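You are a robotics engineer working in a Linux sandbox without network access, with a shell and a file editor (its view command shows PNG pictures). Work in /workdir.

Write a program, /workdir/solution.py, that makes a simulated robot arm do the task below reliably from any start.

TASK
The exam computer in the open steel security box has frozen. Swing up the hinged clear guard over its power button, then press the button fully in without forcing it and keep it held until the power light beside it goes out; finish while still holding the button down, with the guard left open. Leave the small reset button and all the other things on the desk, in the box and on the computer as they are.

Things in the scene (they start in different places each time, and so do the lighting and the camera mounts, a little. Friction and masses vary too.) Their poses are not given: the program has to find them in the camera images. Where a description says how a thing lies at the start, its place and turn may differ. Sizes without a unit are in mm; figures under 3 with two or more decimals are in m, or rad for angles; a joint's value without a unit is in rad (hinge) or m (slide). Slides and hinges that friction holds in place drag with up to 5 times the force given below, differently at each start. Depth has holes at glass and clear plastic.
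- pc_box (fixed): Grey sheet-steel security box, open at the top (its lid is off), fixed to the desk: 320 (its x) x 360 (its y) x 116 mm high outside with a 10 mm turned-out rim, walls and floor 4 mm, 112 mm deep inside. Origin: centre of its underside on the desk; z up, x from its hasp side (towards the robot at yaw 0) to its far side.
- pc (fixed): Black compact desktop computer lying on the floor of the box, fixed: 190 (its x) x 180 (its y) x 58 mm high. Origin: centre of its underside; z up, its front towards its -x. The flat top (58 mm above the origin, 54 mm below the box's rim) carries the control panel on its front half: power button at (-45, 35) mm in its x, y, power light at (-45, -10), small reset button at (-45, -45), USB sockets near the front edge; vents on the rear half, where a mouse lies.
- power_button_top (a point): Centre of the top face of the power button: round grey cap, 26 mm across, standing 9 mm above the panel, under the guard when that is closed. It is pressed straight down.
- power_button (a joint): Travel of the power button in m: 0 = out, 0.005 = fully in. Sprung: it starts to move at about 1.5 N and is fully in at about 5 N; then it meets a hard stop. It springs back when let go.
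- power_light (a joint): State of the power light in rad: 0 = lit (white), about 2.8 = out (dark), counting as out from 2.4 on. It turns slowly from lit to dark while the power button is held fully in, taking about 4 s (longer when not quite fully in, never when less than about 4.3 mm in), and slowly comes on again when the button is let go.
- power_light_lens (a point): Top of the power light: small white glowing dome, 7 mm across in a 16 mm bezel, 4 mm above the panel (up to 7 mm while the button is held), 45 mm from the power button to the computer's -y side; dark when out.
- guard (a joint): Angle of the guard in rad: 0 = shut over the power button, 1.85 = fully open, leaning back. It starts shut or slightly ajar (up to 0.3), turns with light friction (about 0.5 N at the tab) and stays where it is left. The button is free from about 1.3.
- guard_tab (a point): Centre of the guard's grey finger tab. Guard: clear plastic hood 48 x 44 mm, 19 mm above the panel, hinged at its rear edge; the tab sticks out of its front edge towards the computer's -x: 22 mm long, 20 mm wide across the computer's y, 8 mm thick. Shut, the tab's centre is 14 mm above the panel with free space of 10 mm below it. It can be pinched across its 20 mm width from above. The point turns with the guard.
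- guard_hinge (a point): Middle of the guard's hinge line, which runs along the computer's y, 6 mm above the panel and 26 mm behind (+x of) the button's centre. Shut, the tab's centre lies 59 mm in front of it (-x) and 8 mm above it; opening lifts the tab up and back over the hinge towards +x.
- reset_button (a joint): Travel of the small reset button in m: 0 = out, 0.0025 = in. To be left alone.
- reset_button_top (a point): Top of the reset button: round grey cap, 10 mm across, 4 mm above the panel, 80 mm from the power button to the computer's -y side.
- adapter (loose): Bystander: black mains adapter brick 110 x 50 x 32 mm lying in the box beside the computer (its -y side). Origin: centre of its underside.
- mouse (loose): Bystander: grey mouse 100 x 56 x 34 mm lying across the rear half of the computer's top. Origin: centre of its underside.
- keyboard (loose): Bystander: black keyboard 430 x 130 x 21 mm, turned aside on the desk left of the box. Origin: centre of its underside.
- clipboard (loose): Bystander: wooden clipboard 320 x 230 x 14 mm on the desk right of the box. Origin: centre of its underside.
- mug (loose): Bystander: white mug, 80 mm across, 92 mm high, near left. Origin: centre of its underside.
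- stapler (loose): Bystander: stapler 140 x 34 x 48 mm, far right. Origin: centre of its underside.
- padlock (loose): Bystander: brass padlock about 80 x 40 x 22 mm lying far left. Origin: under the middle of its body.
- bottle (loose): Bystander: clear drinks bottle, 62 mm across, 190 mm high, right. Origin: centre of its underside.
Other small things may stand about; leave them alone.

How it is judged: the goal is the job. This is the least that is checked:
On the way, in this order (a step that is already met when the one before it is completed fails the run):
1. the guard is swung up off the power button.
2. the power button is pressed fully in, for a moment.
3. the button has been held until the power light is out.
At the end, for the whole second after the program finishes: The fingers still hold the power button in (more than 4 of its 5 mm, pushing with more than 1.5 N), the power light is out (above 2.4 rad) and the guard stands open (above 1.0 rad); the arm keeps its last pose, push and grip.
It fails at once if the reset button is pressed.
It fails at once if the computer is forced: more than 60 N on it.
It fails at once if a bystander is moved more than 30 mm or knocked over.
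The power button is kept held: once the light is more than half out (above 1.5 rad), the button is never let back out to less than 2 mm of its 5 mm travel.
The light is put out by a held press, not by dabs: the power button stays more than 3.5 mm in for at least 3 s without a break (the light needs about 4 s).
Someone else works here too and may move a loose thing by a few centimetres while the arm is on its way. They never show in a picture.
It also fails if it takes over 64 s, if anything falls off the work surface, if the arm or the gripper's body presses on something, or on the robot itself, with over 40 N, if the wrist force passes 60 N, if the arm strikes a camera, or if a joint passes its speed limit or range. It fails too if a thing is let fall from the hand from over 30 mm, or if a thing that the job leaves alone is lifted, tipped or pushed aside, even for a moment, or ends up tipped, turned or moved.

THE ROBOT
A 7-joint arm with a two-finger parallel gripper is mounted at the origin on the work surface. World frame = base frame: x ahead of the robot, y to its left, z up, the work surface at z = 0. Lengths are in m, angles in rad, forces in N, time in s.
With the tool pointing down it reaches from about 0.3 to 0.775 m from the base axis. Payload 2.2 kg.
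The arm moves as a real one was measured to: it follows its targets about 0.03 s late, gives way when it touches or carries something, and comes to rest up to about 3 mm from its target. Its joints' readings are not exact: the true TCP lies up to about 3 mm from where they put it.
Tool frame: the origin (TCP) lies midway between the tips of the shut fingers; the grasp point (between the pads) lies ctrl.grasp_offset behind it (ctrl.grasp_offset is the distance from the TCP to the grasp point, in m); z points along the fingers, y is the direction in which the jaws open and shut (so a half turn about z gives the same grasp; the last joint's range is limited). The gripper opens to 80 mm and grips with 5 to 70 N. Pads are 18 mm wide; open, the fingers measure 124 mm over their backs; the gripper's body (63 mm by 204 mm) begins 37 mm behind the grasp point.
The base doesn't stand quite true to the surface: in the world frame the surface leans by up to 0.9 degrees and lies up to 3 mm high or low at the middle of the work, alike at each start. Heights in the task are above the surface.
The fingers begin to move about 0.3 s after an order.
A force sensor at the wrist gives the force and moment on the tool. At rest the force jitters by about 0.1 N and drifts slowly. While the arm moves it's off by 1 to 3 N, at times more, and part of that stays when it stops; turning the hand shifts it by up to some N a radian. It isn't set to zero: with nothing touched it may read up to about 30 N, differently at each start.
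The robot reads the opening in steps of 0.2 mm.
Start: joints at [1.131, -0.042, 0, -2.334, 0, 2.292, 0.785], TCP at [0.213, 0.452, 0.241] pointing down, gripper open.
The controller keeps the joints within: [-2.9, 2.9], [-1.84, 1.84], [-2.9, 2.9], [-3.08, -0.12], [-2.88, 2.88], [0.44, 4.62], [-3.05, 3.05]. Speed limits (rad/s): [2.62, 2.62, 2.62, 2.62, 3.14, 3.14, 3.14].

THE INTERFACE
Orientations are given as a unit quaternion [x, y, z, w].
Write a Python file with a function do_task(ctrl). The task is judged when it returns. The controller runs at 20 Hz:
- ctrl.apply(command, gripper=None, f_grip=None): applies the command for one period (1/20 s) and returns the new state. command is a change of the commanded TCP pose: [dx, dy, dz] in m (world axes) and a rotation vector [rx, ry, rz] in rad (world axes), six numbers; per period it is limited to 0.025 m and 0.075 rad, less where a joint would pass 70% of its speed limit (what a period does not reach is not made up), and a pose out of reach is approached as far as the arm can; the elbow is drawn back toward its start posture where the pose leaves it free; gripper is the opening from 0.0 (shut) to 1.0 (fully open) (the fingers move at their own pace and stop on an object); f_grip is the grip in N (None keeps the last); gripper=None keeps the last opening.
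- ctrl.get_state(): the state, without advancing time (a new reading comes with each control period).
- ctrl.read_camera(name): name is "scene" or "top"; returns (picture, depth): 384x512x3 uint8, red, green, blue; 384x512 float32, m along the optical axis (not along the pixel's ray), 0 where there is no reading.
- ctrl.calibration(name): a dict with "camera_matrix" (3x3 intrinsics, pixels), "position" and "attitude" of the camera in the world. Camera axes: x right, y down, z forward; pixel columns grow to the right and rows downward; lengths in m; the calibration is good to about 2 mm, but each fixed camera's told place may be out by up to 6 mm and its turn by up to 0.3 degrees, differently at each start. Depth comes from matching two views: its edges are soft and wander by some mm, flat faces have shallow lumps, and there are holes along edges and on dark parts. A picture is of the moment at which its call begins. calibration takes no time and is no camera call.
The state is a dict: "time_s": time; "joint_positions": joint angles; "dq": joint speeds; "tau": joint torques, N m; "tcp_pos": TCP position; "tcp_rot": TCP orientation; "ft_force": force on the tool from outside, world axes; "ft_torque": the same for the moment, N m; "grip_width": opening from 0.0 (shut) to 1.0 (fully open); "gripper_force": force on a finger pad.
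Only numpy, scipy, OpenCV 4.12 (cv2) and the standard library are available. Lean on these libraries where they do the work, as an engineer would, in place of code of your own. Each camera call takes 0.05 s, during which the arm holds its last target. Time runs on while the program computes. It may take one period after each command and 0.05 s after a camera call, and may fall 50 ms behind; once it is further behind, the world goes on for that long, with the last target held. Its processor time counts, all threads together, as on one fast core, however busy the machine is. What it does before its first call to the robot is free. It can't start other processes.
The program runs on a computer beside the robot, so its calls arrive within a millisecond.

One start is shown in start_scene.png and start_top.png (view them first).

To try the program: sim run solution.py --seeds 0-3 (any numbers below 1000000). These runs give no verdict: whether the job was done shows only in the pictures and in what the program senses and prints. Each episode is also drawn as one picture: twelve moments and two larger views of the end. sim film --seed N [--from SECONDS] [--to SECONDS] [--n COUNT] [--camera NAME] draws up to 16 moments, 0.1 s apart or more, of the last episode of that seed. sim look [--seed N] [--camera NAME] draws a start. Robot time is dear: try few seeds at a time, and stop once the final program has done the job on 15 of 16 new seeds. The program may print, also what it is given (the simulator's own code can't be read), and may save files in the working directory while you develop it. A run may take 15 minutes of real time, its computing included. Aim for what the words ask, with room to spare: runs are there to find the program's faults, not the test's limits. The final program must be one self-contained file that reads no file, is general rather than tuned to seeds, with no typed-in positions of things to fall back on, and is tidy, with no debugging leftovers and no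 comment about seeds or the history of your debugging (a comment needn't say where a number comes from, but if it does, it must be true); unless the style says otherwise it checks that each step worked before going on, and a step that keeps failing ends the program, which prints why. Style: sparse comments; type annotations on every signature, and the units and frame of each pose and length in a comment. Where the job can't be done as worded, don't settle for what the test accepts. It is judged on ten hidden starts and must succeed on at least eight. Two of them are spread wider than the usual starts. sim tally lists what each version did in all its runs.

```bash
cd /workdir; ls -la; sim --help; nproc; python3 -V
```

View /workdir/start_scene.png

View /workdir/start_top.png

```text
total 568
drwxr-xr-x  3 agent agent   4096 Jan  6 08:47 .
drwxr-xr-x 23 root  root    4096 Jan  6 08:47 ..
drwxr-xr-x  2 agent agent   4096 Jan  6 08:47 pics
-rw-r--r--  1 agent agent 278378 Jan  1  1970 start_scene.png
-rw-r--r--  1 agent agent 289623 Jan  1  1970 start_top.png
usage: sim [-h] {run,look,film,tally} ...

positional arguments:
  {run,look,film,tally}

options:
  -h, --help            show this help message and exit
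4
Python 3.13.15
```

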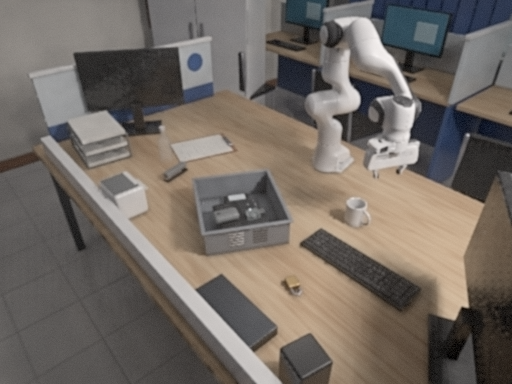

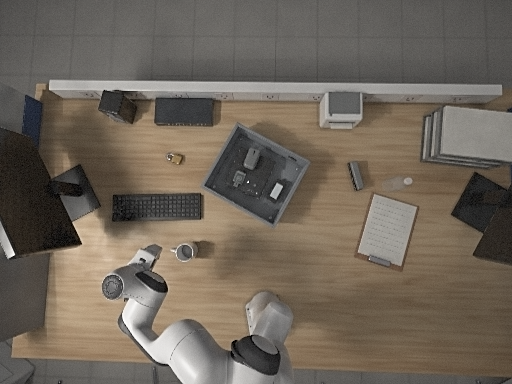

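```bash
cd /workdir; sim run --help; sim look --help; sim film --help; mkdir -p d; cat > cap.py <<'E'
import numpy as np, time, os
def do_task(ctrl):
    out={}
    for n in ("top","scene"):
        c=ctrl.calibration(n); print(n,c)
        for k,v in c.items(): out[n+"_"+k]=np.array(v)
        r=[ctrl.read_camera(n) for _ in range(8)]
        out[n+"_rgb"]=np.array([a for a,b in r]); out[n+"_d"]=np.array([b for a,b in r])
    print(ctrl.get_state(), ctrl.grasp_offset)
    np.savez_compressed("/workdir/d/cap_%d.npz"%int(time.time()*1000),**out)
E
sim run cap.py --seeds 0-3; ls d pics
```

```text
usage: sim run [-h] [--seeds SEEDS] [--film] program

positional arguments:
  program

options:
  -h, --help     show this help message and exit
  --seeds SEEDS
  --film
usage: sim look [-h] [--seed SEED] [--camera CAMERA]

options:
  -h, --help       show this help message and exit
  --seed SEED
  --camera CAMERA
usage: sim film [-h] [--seed SEED] [--from START] [--to STOP] [--n N]
                [--camera CAMERA]

options:
  -h, --help       show this help message and exit
  --seed SEED
  --from START
  --to STOP
  --n N
  --camera CAMERA
seed 0: ran (3.21 s, 1.11 s of it while the program computed)
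  peaks (forces smoothed over 0.04 s; joint_speed as a share of its limit): {'wrist_N': 0.02, 'joint_speed': 0.0}
  printed:
    top {'camera_matrix': array([[273.76935931,   0.        , 253.45769459],
           [  0.        , 273.76935931, 191.23527876],
           [  0.        ,   0.        ,   1.        ]]), 'position': array([0.4415773 , 0.0613695 , 1.31982902]), 'attitude': array([-0.70424291,  0.70897802, -0.03167374,  0.01971968])}
    scene {'camera_matrix': array([[395.22916917,   0.        , 252.32661924],
           [  0.        , 395.22916917, 190.35190834],
           [  0.        ,   0.        ,   1.        ]]), 'position': array([1.36102206, 1.09661439, 1.03682938]), 'attitude': array([ 0.29698657,  0.83916002, -0.42898563, -0.15356033])}
    {'time_s': 0.8, 'joint_positions': array([ 1.13070004e+00, -4.24387309e-02,  9.38453858e-05, -2.33646479e+00,
            3.19637781e-05,  2.29217690e+00,  7.85420535e-01]), 'dq': array([-0.00115834, -0.00138442, -0.00133434, -0.00125076,  0.00061831,
           -0.00024969, -0.00157636]), 'tau': array([  0.12946274, -26.75146581,   0.07214832,  21.87271772,
             0.47099849,   2.62663239,   0.07131083]), 'tcp_pos': array([0.21257925, 0.45155055, 0.24056643]), 'tcp_rot': array([ 8.44387631e-01,  5.35731905e-01, -7.86044956e-04,  4.86909880e-04]), 'ft_force': array([ 2.14480133,  4.09824875, -6.62448993]), 'ft_torque': array([ 0.09776965, -0.11987804, -0.04414689]), 'gripper_force': 0.0, 'grip_width': 0.9987577639751553} 0.0088
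seed 1: ran (3.13 s, 1.02 s of it while the program computed)
  peaks (forces smoothed over 0.04 s; joint_speed as a share of its limit): {'wrist_N': 0.02, 'joint_speed': 0.0}
  printed:
    top {'camera_matrix': array([[273.76935931,   0.        , 253.45769459],
           [  0.        , 273.76935931, 191.23527876],
           [  0.        ,   0.        ,   1.        ]]), 'position': array([0.42417579, 0.0722539 , 1.34081604]), 'attitude': array([-0.69953944,  0.71339707, -0.03343749,  0.02431328])}
    scene {'camera_matrix': array([[395.22916917,   0.        , 252.32661924],
           [  0.        , 395.22916917, 190.35190834],
           [  0.        ,   0.        ,   1.        ]]), 'position': array([1.36362548, 1.07463367, 0.99876324]), 'attitude': array([ 0.30284676,  0.83552716, -0.43089849, -0.15653975])}
    {'time_s': 0.8, 'joint_positions': array([ 1.13070029e+00, -4.24307313e-02,  9.78200214e-05, -2.33646418e+00,
            3.87717186e-05,  2.29218200e+00,  7.85417015e-01]), 'dq': array([-0.00019526,  0.00117926, -0.00014231, -0.00094512,  0.00040101,
           -0.00029675,  0.00022705]), 'tau': array([  0.13175033, -26.75150881,   0.0712087 ,  21.86494688,
             0.4712798 ,   2.62862516,   0.07686936]), 'tcp_pos': array([0.21257697, 0.45155232, 0.24056315]), 'tcp_rot': array([ 8.44386762e-01,  5.35733273e-01, -7.88337186e-04,  4.85439519e-04]), 'ft_force': array([ 0.57618169, -4.02975315, -1.73004208]), 'ft_torque': array([-0.0414558 ,  0.01469282, -0.05476708]), 'gripper_force': 0.0, 'grip_width': 0.9987577639751553} 0.0088
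seed 2: ran (3.05 s, 0.95 s of it while the program computed)
  peaks (forces smoothed over 0.04 s; joint_speed as a share of its limit): {'wrist_N': 0.02, 'joint_speed': 0.0}
  printed:
    top {'camera_matrix': array([[273.76935931,   0.        , 253.45769459],
           [  0.        , 273.76935931, 191.23527876],
           [  0.        ,   0.        ,   1.        ]]), 'position': array([0.43563081, 0.08928568, 1.34581649]), 'attitude': array([ 0.71216419, -0.70068577,  0.04082446, -0.01396376])}
    scene {'camera_matrix': array([[395.22916917,   0.        , 252.32661924],
           [  0.        , 395.22916917, 190.35190834],
           [  0.        ,   0.        ,   1.        ]]), 'position': array([1.38025917, 1.10255883, 1.02241307]), 'attitude': array([ 0.30760704,  0.83326399, -0.43590313, -0.14504306])}
    {'time_s': 0.8, 'joint_positions': array([ 1.13070617e+00, -4.24344574e-02,  9.38807612e-05, -2.33647123e+00,
            4.07969731e-05,  2.29218188e+00,  7.85413409e-01]), 'dq': array([-0.00111849,  0.00016196, -0.00123428, -0.00167389, -0.00035079,
           -0.0011333 , -0.00128772]), 'tau': array([  0.12402165, -26.74996183,   0.06913355,  21.87168951,
             0.47209238,   2.6241563 ,   0.07311495]), 'tcp_pos': array([0.21257478, 0.4515505 , 0.24056197]), 'tcp_rot': array([ 8.44385633e-01,  5.35735049e-01, -7.90239119e-04,  4.85646899e-04]), 'ft_force': array([-0.25834936, -1.40731233, -5.79560387]), 'ft_torque': array([ 0.05379397,  0.07488605, -0.02004959]), 'gripper_force': 0.0, 'grip_width': 0.9987577639751553} 0.0088
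seed 3: ran (3.09 s, 0.99 s of it while the program computed)
  peaks (forces smoothed over 0.04 s; joint_speed as a share of its limit): {'wrist_N': 0.02, 'joint_speed': 0.0}
  printed:
    top {'camera_matrix': array([[273.76935931,   0.        , 253.45769459],
           [  0.        , 273.76935931, 191.23527876],
           [  0.        ,   0.        ,   1.        ]]), 'position': array([0.44866552, 0.0725023 , 1.3469111 ]), 'attitude': array([ 0.71517003, -0.69850405,  0.01977487, -0.01526045])}
    scene {'camera_matrix': array([[395.22916917,   0.        , 252.32661924],
           [  0.        , 395.22916917, 190.35190834],
           [  0.        ,   0.        ,   1.        ]]), 'position': array([1.37948992, 1.08713874, 1.02392069]), 'attitude': array([ 0.30278627,  0.83568386, -0.4331568 , -0.14942605])}
    {'time_s': 0.8, 'joint_positions': array([ 1.13070703e+00, -4.24323944e-02,  9.61932827e-05, -2.33646297e+00,
            3.86407944e-05,  2.29217964e+00,  7.85414796e-01]), 'dq': array([ 2.09232403e-03, -5.56308132e-04, -2.83595770e-05,  1.00381628e-03,
            2.04027490e-03, -3.92849174e-04,  3.43811550e-04]), 'tau': array([  0.12980015, -26.75314866,   0.07487958,  21.87321536,
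             0.46687286,   2.62363461,   0.071126  ]), 'tcp_pos': array([0.21257472, 0.45155353, 0.24056429]), 'tcp_rot': array([ 8.44384775e-01,  5.35736404e-01, -7.88109478e-04,  4.85313983e-04]), 'ft_force': array([2.00654101, 0.0652624 , 0.39446735]), 'ft_torque': array([-0.00015874, -0.02805287, -0.01325665]), 'gripper_force': 0.0, 'grip_width': 0.9987577639751553} 0.0088
4 run
d:
cap_1799225311571.npz
cap_1799225311580.npz
cap_1799225311582.npz
cap_1799225311583.npz

pics:
```

```bash
cd /workdir; cat > view.py <<'E'
import numpy as np, cv2, glob
rows=[]
for f in sorted(glob.glob('d/cap_*')):
    z=np.load(f); row=[]
    for n,(x,y) in (('top',(255,175)),('scene',(242,212))):
        rgb=z[n+'_rgb'].astype(float); d=z[n+'_d']
        print(n,rgb.std(0).mean(), (d>0).mean(), np.median(d.std(0)), np.abs(d[0]-d[1])[y-20:y+20,x-20:x+20].mean())
        m=rgb.mean(0)[y-64:y+64,x-64:x+64]
        row.append(cv2.resize((255*(m/255)**.7).astype('uint8')[...,::-1],None,fx=4,fy=4,interpolation=cv2.INTER_CUBIC))
        dd=(d.sum(0)/np.maximum((d>0).sum(0),1))[y-64:y+64,x-64:x+64]
        md=np.median(dd[dd>0])
        s=.1 if n=='top' else .25
        c=cv2.applyColorMap(np.clip((dd-md+s)/(2*s)*255,0,255).astype('uint8'),cv2.COLORMAP_TURBO); c[dd==0]=0
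        row.append(cv2.resize(c,None,fx=4,fy=4,interpolation=cv2.INTER_NEAREST))
    rows.append(np.hstack(row))
cv2.imwrite('v0.png',np.vstack(rows[:2]));cv2.imwrite('v1.png',np.vstack(rows[2:]))
E
python3 view.py
```

View /workdir/v0.png

View /workdir/v1.png

```text
top 2.44434735498105 0.9633134206136068 0.003122779 0.065082274
scene 1.8677307088234474 0.9049371083577474 0.005954257 0.054681964
top 2.348394104989556 0.9635836283365885 0.0030503834 0.09335981
scene 1.8644790598243535 0.9106254577636719 0.0058860835 0.06499948
top 2.4540370597950893 0.9628473917643229 0.003180975 0.086651675
scene 1.9665562834152661 0.9043871561686198 0.006114604 0.024508856
top 2.350993267585341 0.9637304941813151 0.0030523492 0.034242883
scene 1.8188713312946032 0.9051825205485026 0.0056444267 0.12247036
```

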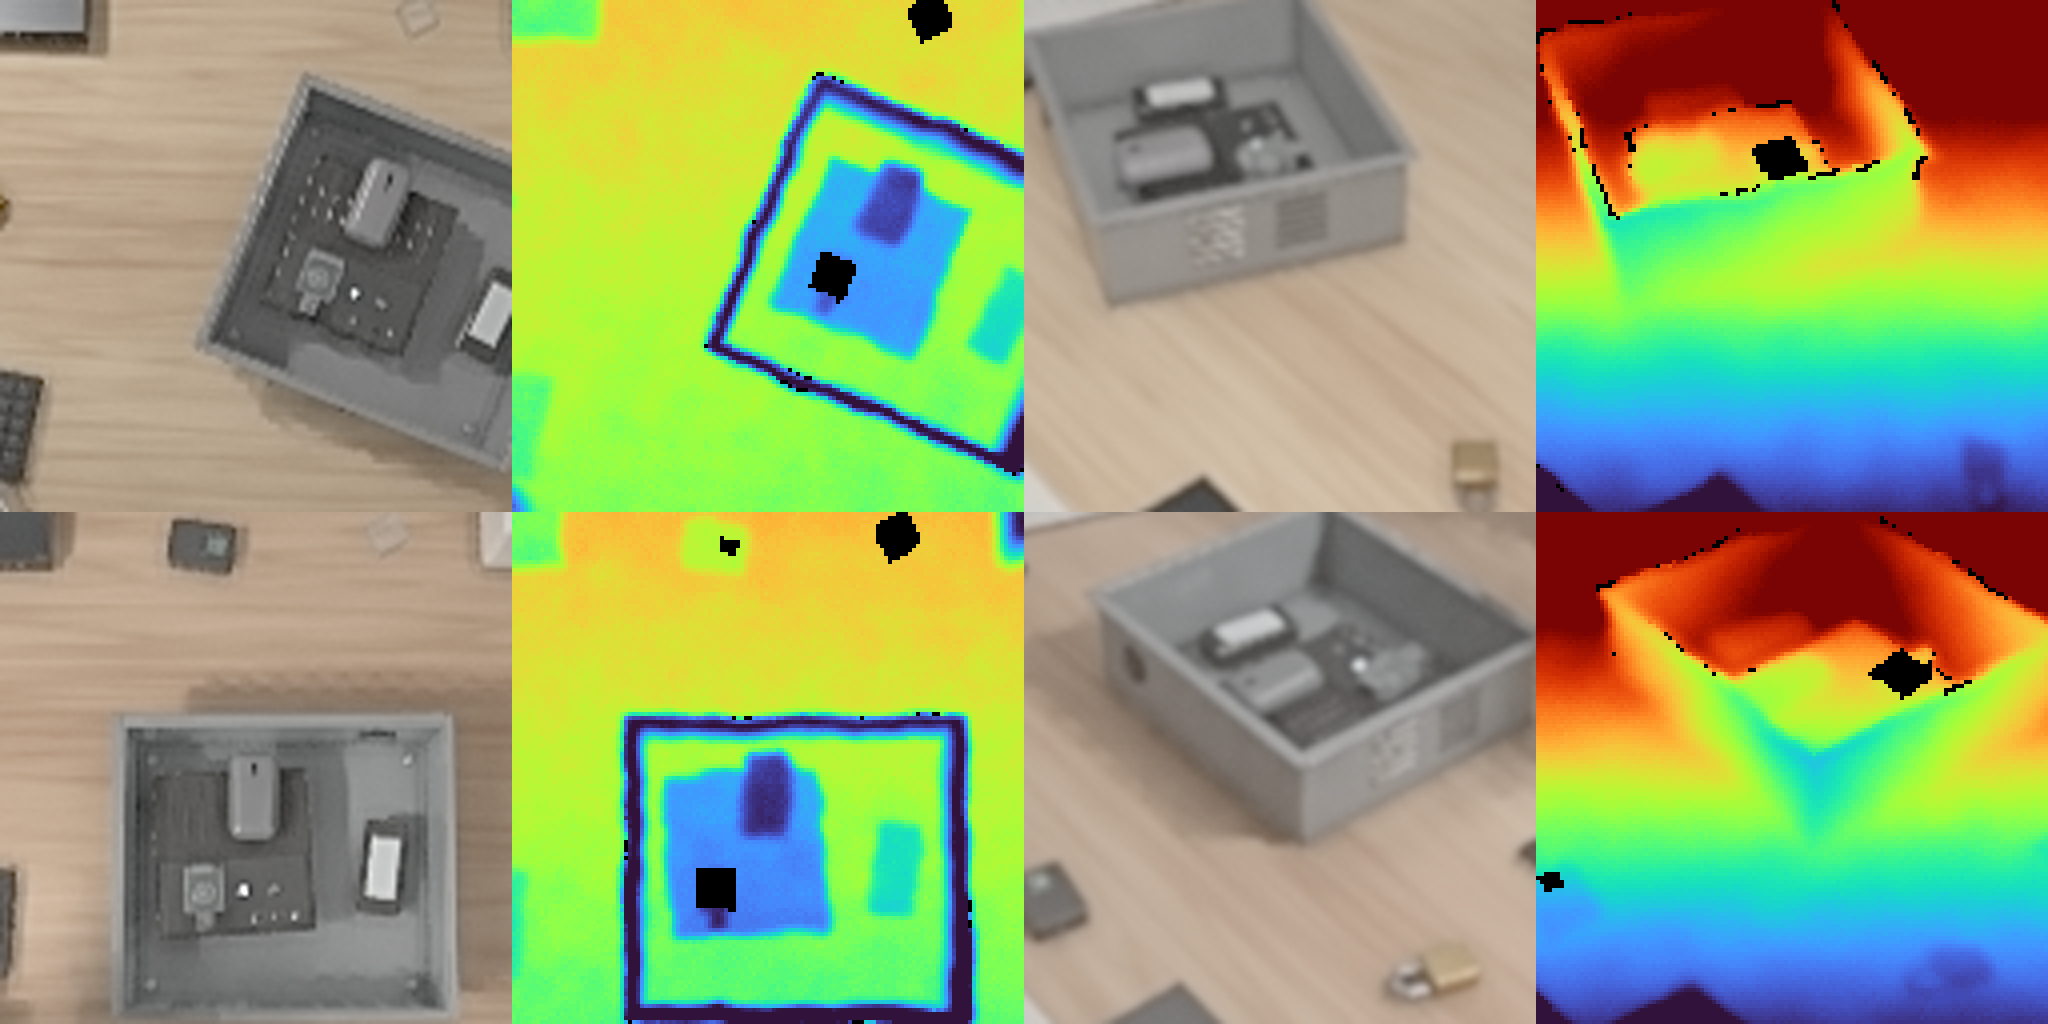

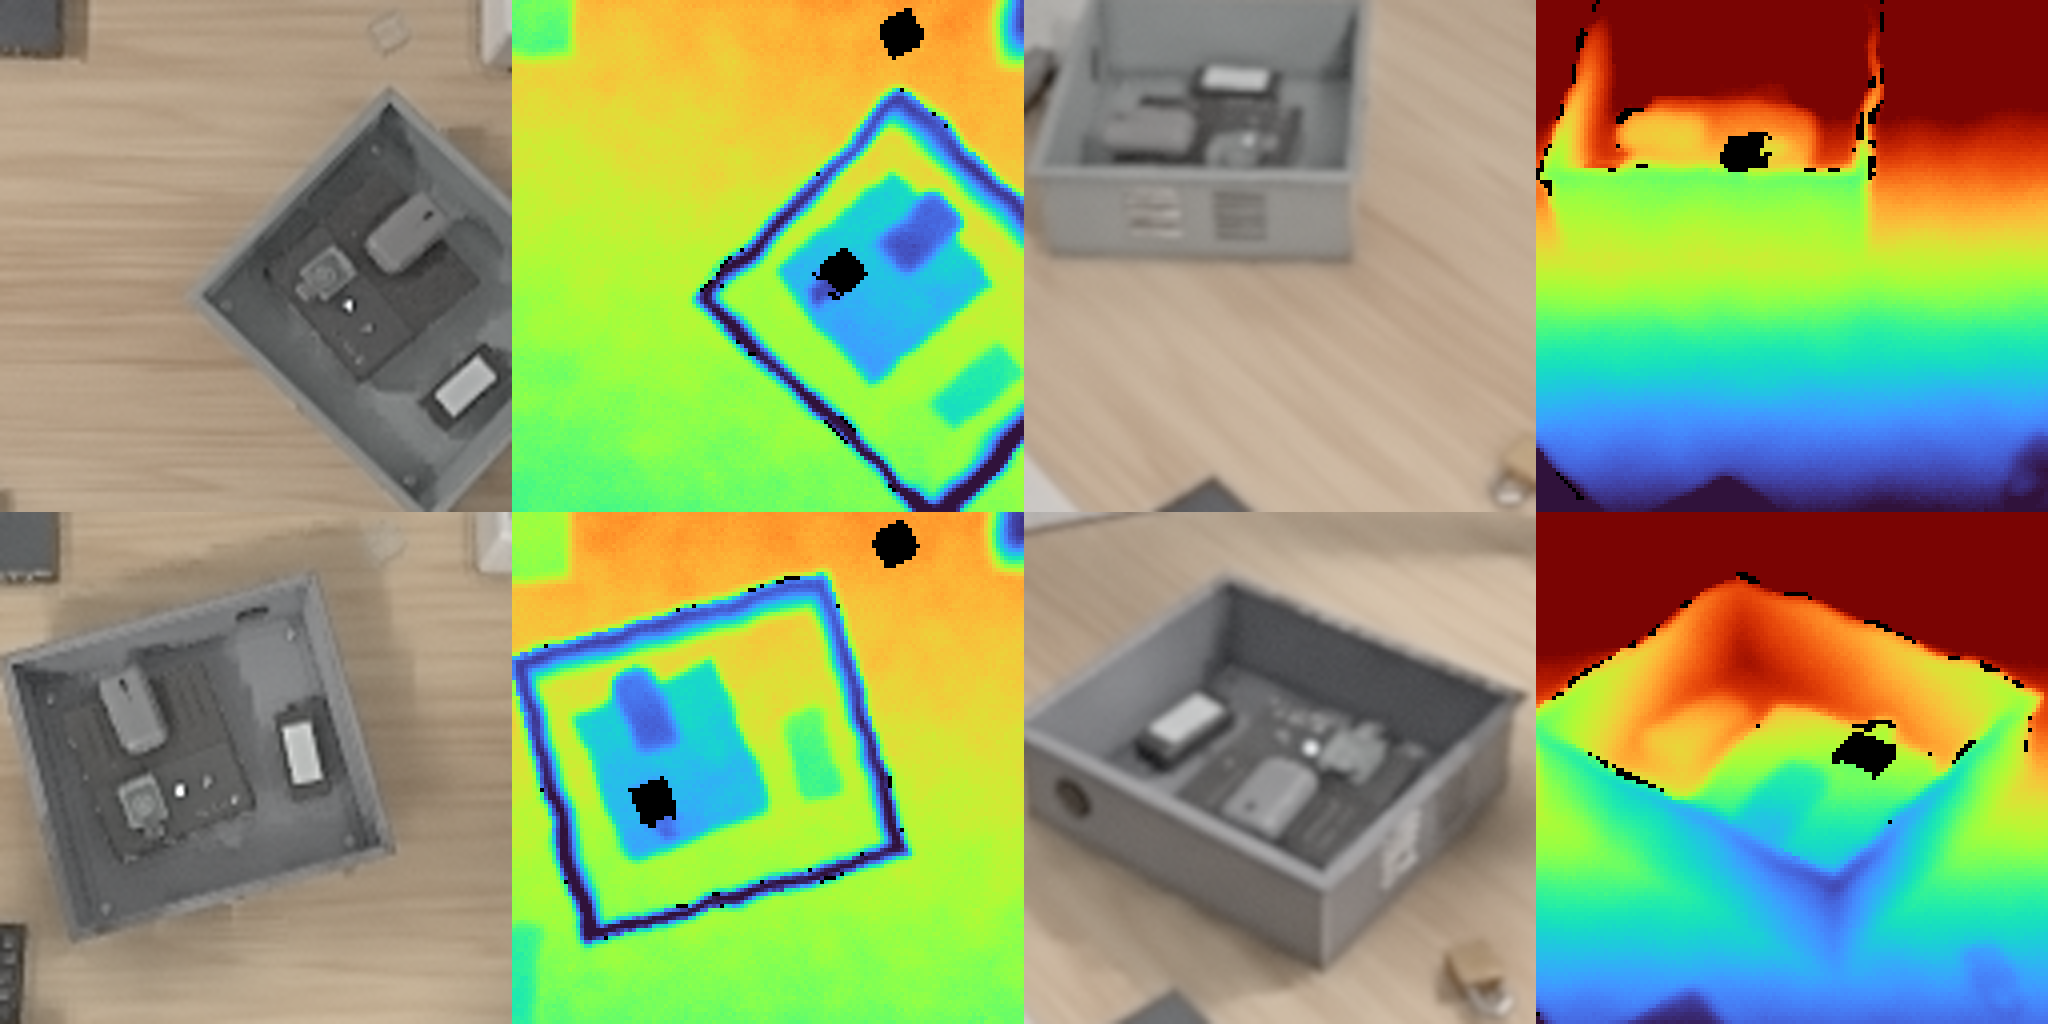

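```bash
cd /workdir; cat > per.py <<'E'
from __future__ import annotations
from dataclasses import dataclass
from typing import Any
import cv2
import numpy as np
from scipy import ndimage, optimize, special
from scipy.spatial.transform import Rotation

Array = np.ndarray

# Lengths in m. Panel frame: the computer's axes, origin at the centre of its top face.
PC_HALF = np.array([0.095, 0.090])
PANEL_HEIGHT = 0.062  # above the desk
BUTTON = np.array([-0.045, 0.035, 0.009])
LIGHT = np.array([-0.045, -0.010, 0.004])
HINGE = np.array([-0.019, 0.035, 0.006])
RIM_HALF = np.array([0.163, 0.183])  # centre line of the rim, box frame
RIM_HEIGHT = 0.116  # above the desk


class StepFailed(Exception):
    """A step did not work; the message says why."""


@dataclass
class Frame:
    """A pose in the world frame; origin in m."""
    origin: Array
    rot: Rotation

    def world(self, local: Array) -> Array:
        return self.origin + self.rot.apply(local)

    def local(self, world: Array) -> Array:
        return self.rot.apply(world - self.origin, inverse=True)


class View:
    """The mean of several pictures from one camera. Points are in m, world frame."""

    def __init__(self, ctrl: Any, name: str, count: int) -> None:
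        cal = ctrl.calibration(name)
        self.matrix = np.asarray(cal["camera_matrix"])
        self.camera = Frame(np.asarray(cal["position"]), Rotation.from_quat(cal["attitude"]))
        pictures, depths = zip(*(ctrl.read_camera(name) for _ in range(count)))
        self.grey = np.mean([cv2.cvtColor(p, cv2.COLOR_RGB2GRAY) for p in pictures], axis=0)
        hits = np.count_nonzero(depths, axis=0)
        self.depth = np.where(hits > count / 2, np.sum(depths, axis=0) / np.maximum(hits, 1), np.nan)

    def rays(self, pixels: Array) -> Array:
        """World directions through (column, row) pixels, of length 1 along the optical axis."""
        flat = (pixels - self.matrix[:2, 2]) / np.diag(self.matrix)[:2]
        return self.camera.rot.apply(np.column_stack([flat, np.ones(len(flat))]))

    def cloud(self) -> Array:
        rows, cols = np.nonzero(np.isfinite(self.depth))
        return self.camera.origin + self.rays(np.column_stack([cols, rows])) * self.depth[rows, cols, None]

    def sample(self, image: Array, points: Array, order: int = 1) -> Array:
        seen = self.camera.local(points.reshape(-1, 3)) @ self.matrix.T
        pixels = [seen[:, 1] / seen[:, 2], seen[:, 0] / seen[:, 2]]
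        return ndimage.map_coordinates(image, pixels, order=order, mode="nearest").reshape(points.shape[:-1])


def yawed(yaw: float) -> Rotation:
    return Rotation.from_euler("z", yaw)


def grid(xs: Array, ys: Array, zs: Array) -> Array:
    return np.stack(np.meshgrid(xs, ys, zs, indexing="ij"), axis=-1).reshape(-1, 3)


def outside(points: Array, half: Array) -> Array:
    """Signed distance (m) of points from a rectangle or cuboid centred on their frame."""
    excess = np.abs(points[..., :len(half)]) - half
    return np.linalg.norm(np.maximum(excess, 0), axis=-1) + np.minimum(excess.max(axis=-1), 0)


def planar(pose: Array, points: Array) -> Array:
    """Points (m, desk frame) as seen from a pose (x m, y m, yaw rad) on the desk."""
    return yawed(pose[2]).apply(points - [pose[0], pose[1], 0], inverse=True)


def fit_desk(cloud: Array) -> Frame:
    """The desk frame: the world frame leaned and lifted onto the work surface."""
    near = cloud[np.abs(cloud[:, 2]) < 0.03][::5]
    design = np.column_stack([near[:, :2], np.ones(len(near))])
    fit = optimize.least_squares(lambda p: design @ p - near[:, 2], np.zeros(3), loss="cauchy", f_scale=0.002).x
    return Frame(np.array([0, 0, fit[2]]), Rotation.from_rotvec([fit[1], -fit[0], 0]))


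def match_shape(points: Array, shape: Callable[[Array], Array], yaws: Array) -> Array:
    """Pose (x m, y m, yaw rad; desk frame) at which the weights of a shape best cover the points."""
    cell, reach = 0.006, 45
    low = points[:, :2].min(axis=0)
    cells = np.round((points[:, :2] - low) / cell).astype(int)
    image = np.zeros(cells.max(axis=0) + 1, np.float32)
    image[cells[:, 0], cells[:, 1]] = 1
    steps = np.arange(-reach, reach + 1) * cell
    patch = grid(steps, steps, np.zeros(1))
    best, pose = -np.inf, np.zeros(3)
    for yaw in yaws:
        kernel = shape(yawed(-yaw).apply(patch)).astype(np.float32).reshape(len(steps), -1)
        score = cv2.filter2D(image, -1, kernel, borderType=cv2.BORDER_CONSTANT)
        if score.max() > best:
            best = score.max()
            pose = np.append(low + cell * np.array(np.unravel_index(score.argmax(), score.shape)), yaw)
    return pose


def find_box(points: Array) -> Array:
    """Pose (x m, y m, yaw rad) of the box, up to a half turn; pose and points in the desk frame."""
    high = points[np.abs(points[:, 2] - RIM_HEIGHT + 0.005) < 0.025]
    if len(high) < 200:
        raise StepFailed("nothing of the box's height is in view")

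    def ring(local: Array) -> Array:
        gap = np.abs(outside(local, RIM_HALF))
        return 2.0 * (gap < 0.009) - (gap < 0.027)

    pose = match_shape(high, ring, np.radians(np.arange(-90, 90, 3)))
    rim = high[np.abs(outside(planar(pose, high), RIM_HALF)) < 0.02]
    if len(rim) < 200:
        raise StepFailed("the box's rim was not found")
    return optimize.least_squares(lambda p: outside(planar(p, rim), RIM_HALF), pose, loss="soft_l1", f_scale=0.005).x


def find_computer(points: Array, box: Array) -> Array:
    """Pose (x m, y m, yaw rad) of the computer, up to a half turn; poses and points in the desk frame."""
    inner = points[outside(planar(box, points), RIM_HALF) < -0.022]
    raised = inner[inner[:, 2] > PANEL_HEIGHT - 0.015]
    if len(raised) < 600:
        raise StepFailed("the computer was not found in the box")
    pose = match_shape(raised, lambda p: outside(p, PC_HALF) < 0, box[2] + np.radians(np.arange(-30, 31, 3)))
    taller = inner[inner[:, 2] > PANEL_HEIGHT + 0.012]
    edge = inner[np.abs(outside(planar(pose, inner), PC_HALF)) < 0.02]
    edge = edge[spatial.KDTree(taller[:, :2]).query(edge[:, :2])[0] > 0.012] if len(taller) else edge

    def misfit(p: Array) -> Array:
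        top = special.expit(-(outside(planar(p, edge), PC_HALF) - p[3]) / 0.003)
        return 0.004 + (PANEL_HEIGHT - 0.004) * top - edge[:, 2]

    return optimize.least_squares(misfit, np.append(pose, 0), loss="soft_l1", f_scale=0.005).x[:3]


def find_light(view: View, panel: Frame, radius: float) -> tuple[Array, float]:
    """Brightest spot within radius (m) of the light: its place (m, panel frame) and contrast in grey levels."""
    spots = ndimage.gaussian_filter(view.grey, 0.7) - ndimage.gaussian_filter(view.grey, 2.0)
    steps = np.arange(-radius, radius, 0.0005)
    places = LIGHT + grid(steps, steps, np.zeros(1))
    contrast = view.sample(spots, panel.world(places), order=3)
    return places[contrast.argmax()], float(contrast.max())


def hole_share(view: View, panel: Frame) -> float:
    """Share of the shut guard's footprint that gives no depth, as clear plastic does."""
    steps = np.linspace(-0.014, 0.014, 8)
    return float(view.sample(np.isnan(view.depth) * 1.0, panel.world(BUTTON + grid(steps, steps, np.zeros(1)))).mean())


def locate(view: View) -> tuple[Frame, Array]:
    """The panel frame, and points along the box's rim (m, world frame)."""
    cloud = view.cloud()
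    cloud = cloud[(cloud[:, 0] > 0.1) & (np.hypot(cloud[:, 0], cloud[:, 1]) < 1.05)]
    desk = fit_desk(cloud)
    points = desk.local(cloud)
    box = find_box(points)
    x, y, yaw = find_computer(points, box)
    centre = desk.world(np.array([x, y, PANEL_HEIGHT]))
    panel = max((Frame(centre, desk.rot * yawed(yaw + turn)) for turn in (0, np.pi)), key=lambda f: hole_share(view, f))
    light, contrast = find_light(view, panel, 0.012)
    print('box',box.round(3),'pc in box',planar(box,np.array([x,y,0])).round(3),np.degrees(yaw-box[2]).round(1),'light',((light-LIGHT)*1000).round(1),contrast,hole_share(view,panel),'desk',desk.origin,np.degrees(desk.rot.as_rotvec()))
    if hole_share(view, panel) < 0.5 or contrast < 15:
        raise StepFailed("the guard and the lit power light are not where the computer should have them")
    panel.origin = panel.world(light - LIGHT)
    corners = RIM_HALF * np.array([[1, 1], [-1, 1], [-1, -1], [1, -1]])
    rim = np.linspace(corners, np.roll(corners, 1, axis=0), 40).reshape(-1, 2)
    rim = yawed(box[2]).apply(np.column_stack([rim, np.zeros(len(rim))])) + [box[0], box[1], RIM_HEIGHT]
    return panel, desk.world(rim)
E
sed -i 's/from typing import Any/from typing import Any, Callable/; s/optimize, special/optimize, spatial, special/' per.py
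cat > tper.py <<'E'
import glob,time,sys
from per import *
class C:
    def __init__(s,f): s.z=dict(np.load(f)); s.i=0
    def calibration(s,n): return {k:s.z[n+'_'+k] for k in('camera_matrix','position','attitude')}
    def read_camera(s,n): s.i+=1; return s.z[n+'_rgb'][s.i%8],s.z[n+'_d'][s.i%8]
ims=[]
for f in sorted(glob.glob('d/cap_*')):
    c=C(f); t=time.process_time(); v=View(c,'top',8); p,rim=locate(v); print(time.process_time()-t)
    s=View(c,'scene',8); l,k=find_light(s,p,.02); print(' scene',((l-LIGHT)*1000).round(1),k)
    st=np.arange(.12,-.12,-.0005); g=p.world(grid(st,st,np.array([.006])))
    im=cv2.cvtColor(np.clip(v.sample(v.grey,g,3).reshape(len(st),-1)*1.4,0,255).astype('uint8'),cv2.COLOR_GRAY2BGR)
    px=lambda x,y:(int((.12-y)/.0005),int((.12-x)/.0005))
    cv2.rectangle(im,px(.095,.09),px(-.095,-.09),(0,0,255));cv2.rectangle(im,px(-.019,.057),px(-.067,.013),(0,255,0));cv2.rectangle(im,px(-.067,.045),px(-.089,.025),(0,255,0))
    cv2.circle(im,px(-.045,.035),26,(255,0,0));cv2.circle(im,px(-.045,-.045),10,(255,0,0))
    ims.append(im)
cv2.imwrite('v0.png',np.hstack(ims[:4]))
E
python3 tper.py
```

View /workdir/v0.png

```text
box [ 0.571 -0.106 -0.358] pc in box [0.009 0.049 0.   ] 0.3 light [-1.5  0.5  0. ] 92.1878173655762 1.0 desk [0.         0.         0.00443248] [-1.04837766  0.2881307   0.        ]
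0.5630814989999999
 scene [ 4.  15.5  0. ] 33.954550301459356
box [ 0.492  0.003 -0.006] pc in box [0.022 0.057 0.   ] 3.8 light [-1.5  0.5  0. ] 114.38631312709153 1.0 desk [0.         0.         0.00105697] [-0.775926    0.30520329  0.        ]
0.52710781
 scene [-12.    0.5   0. ] 60.59905055278653
box [ 0.554 -0.133 -0.75 ] pc in box [0.012 0.051 0.   ] -5.8 light [-3.  1.  0.] 93.15606325349907 0.9738382241988209 desk [ 0.          0.         -0.00010198] [-0.83714609  0.10517115  0.        ]
0.5137100910000001
 scene [-16.  14.   0.] 32.95632470342854
box [0.615 0.116 0.253] pc in box [0.019 0.044 0.   ] 5.8 light [-2.5  0.   0. ] 123.28748650600507 1.0 desk [0.        0.        0.0030913] [-0.55470124  0.32797395  0.        ]
0.512584435
 scene [18.5 -2.5  0. ] 77.05987282845248
```

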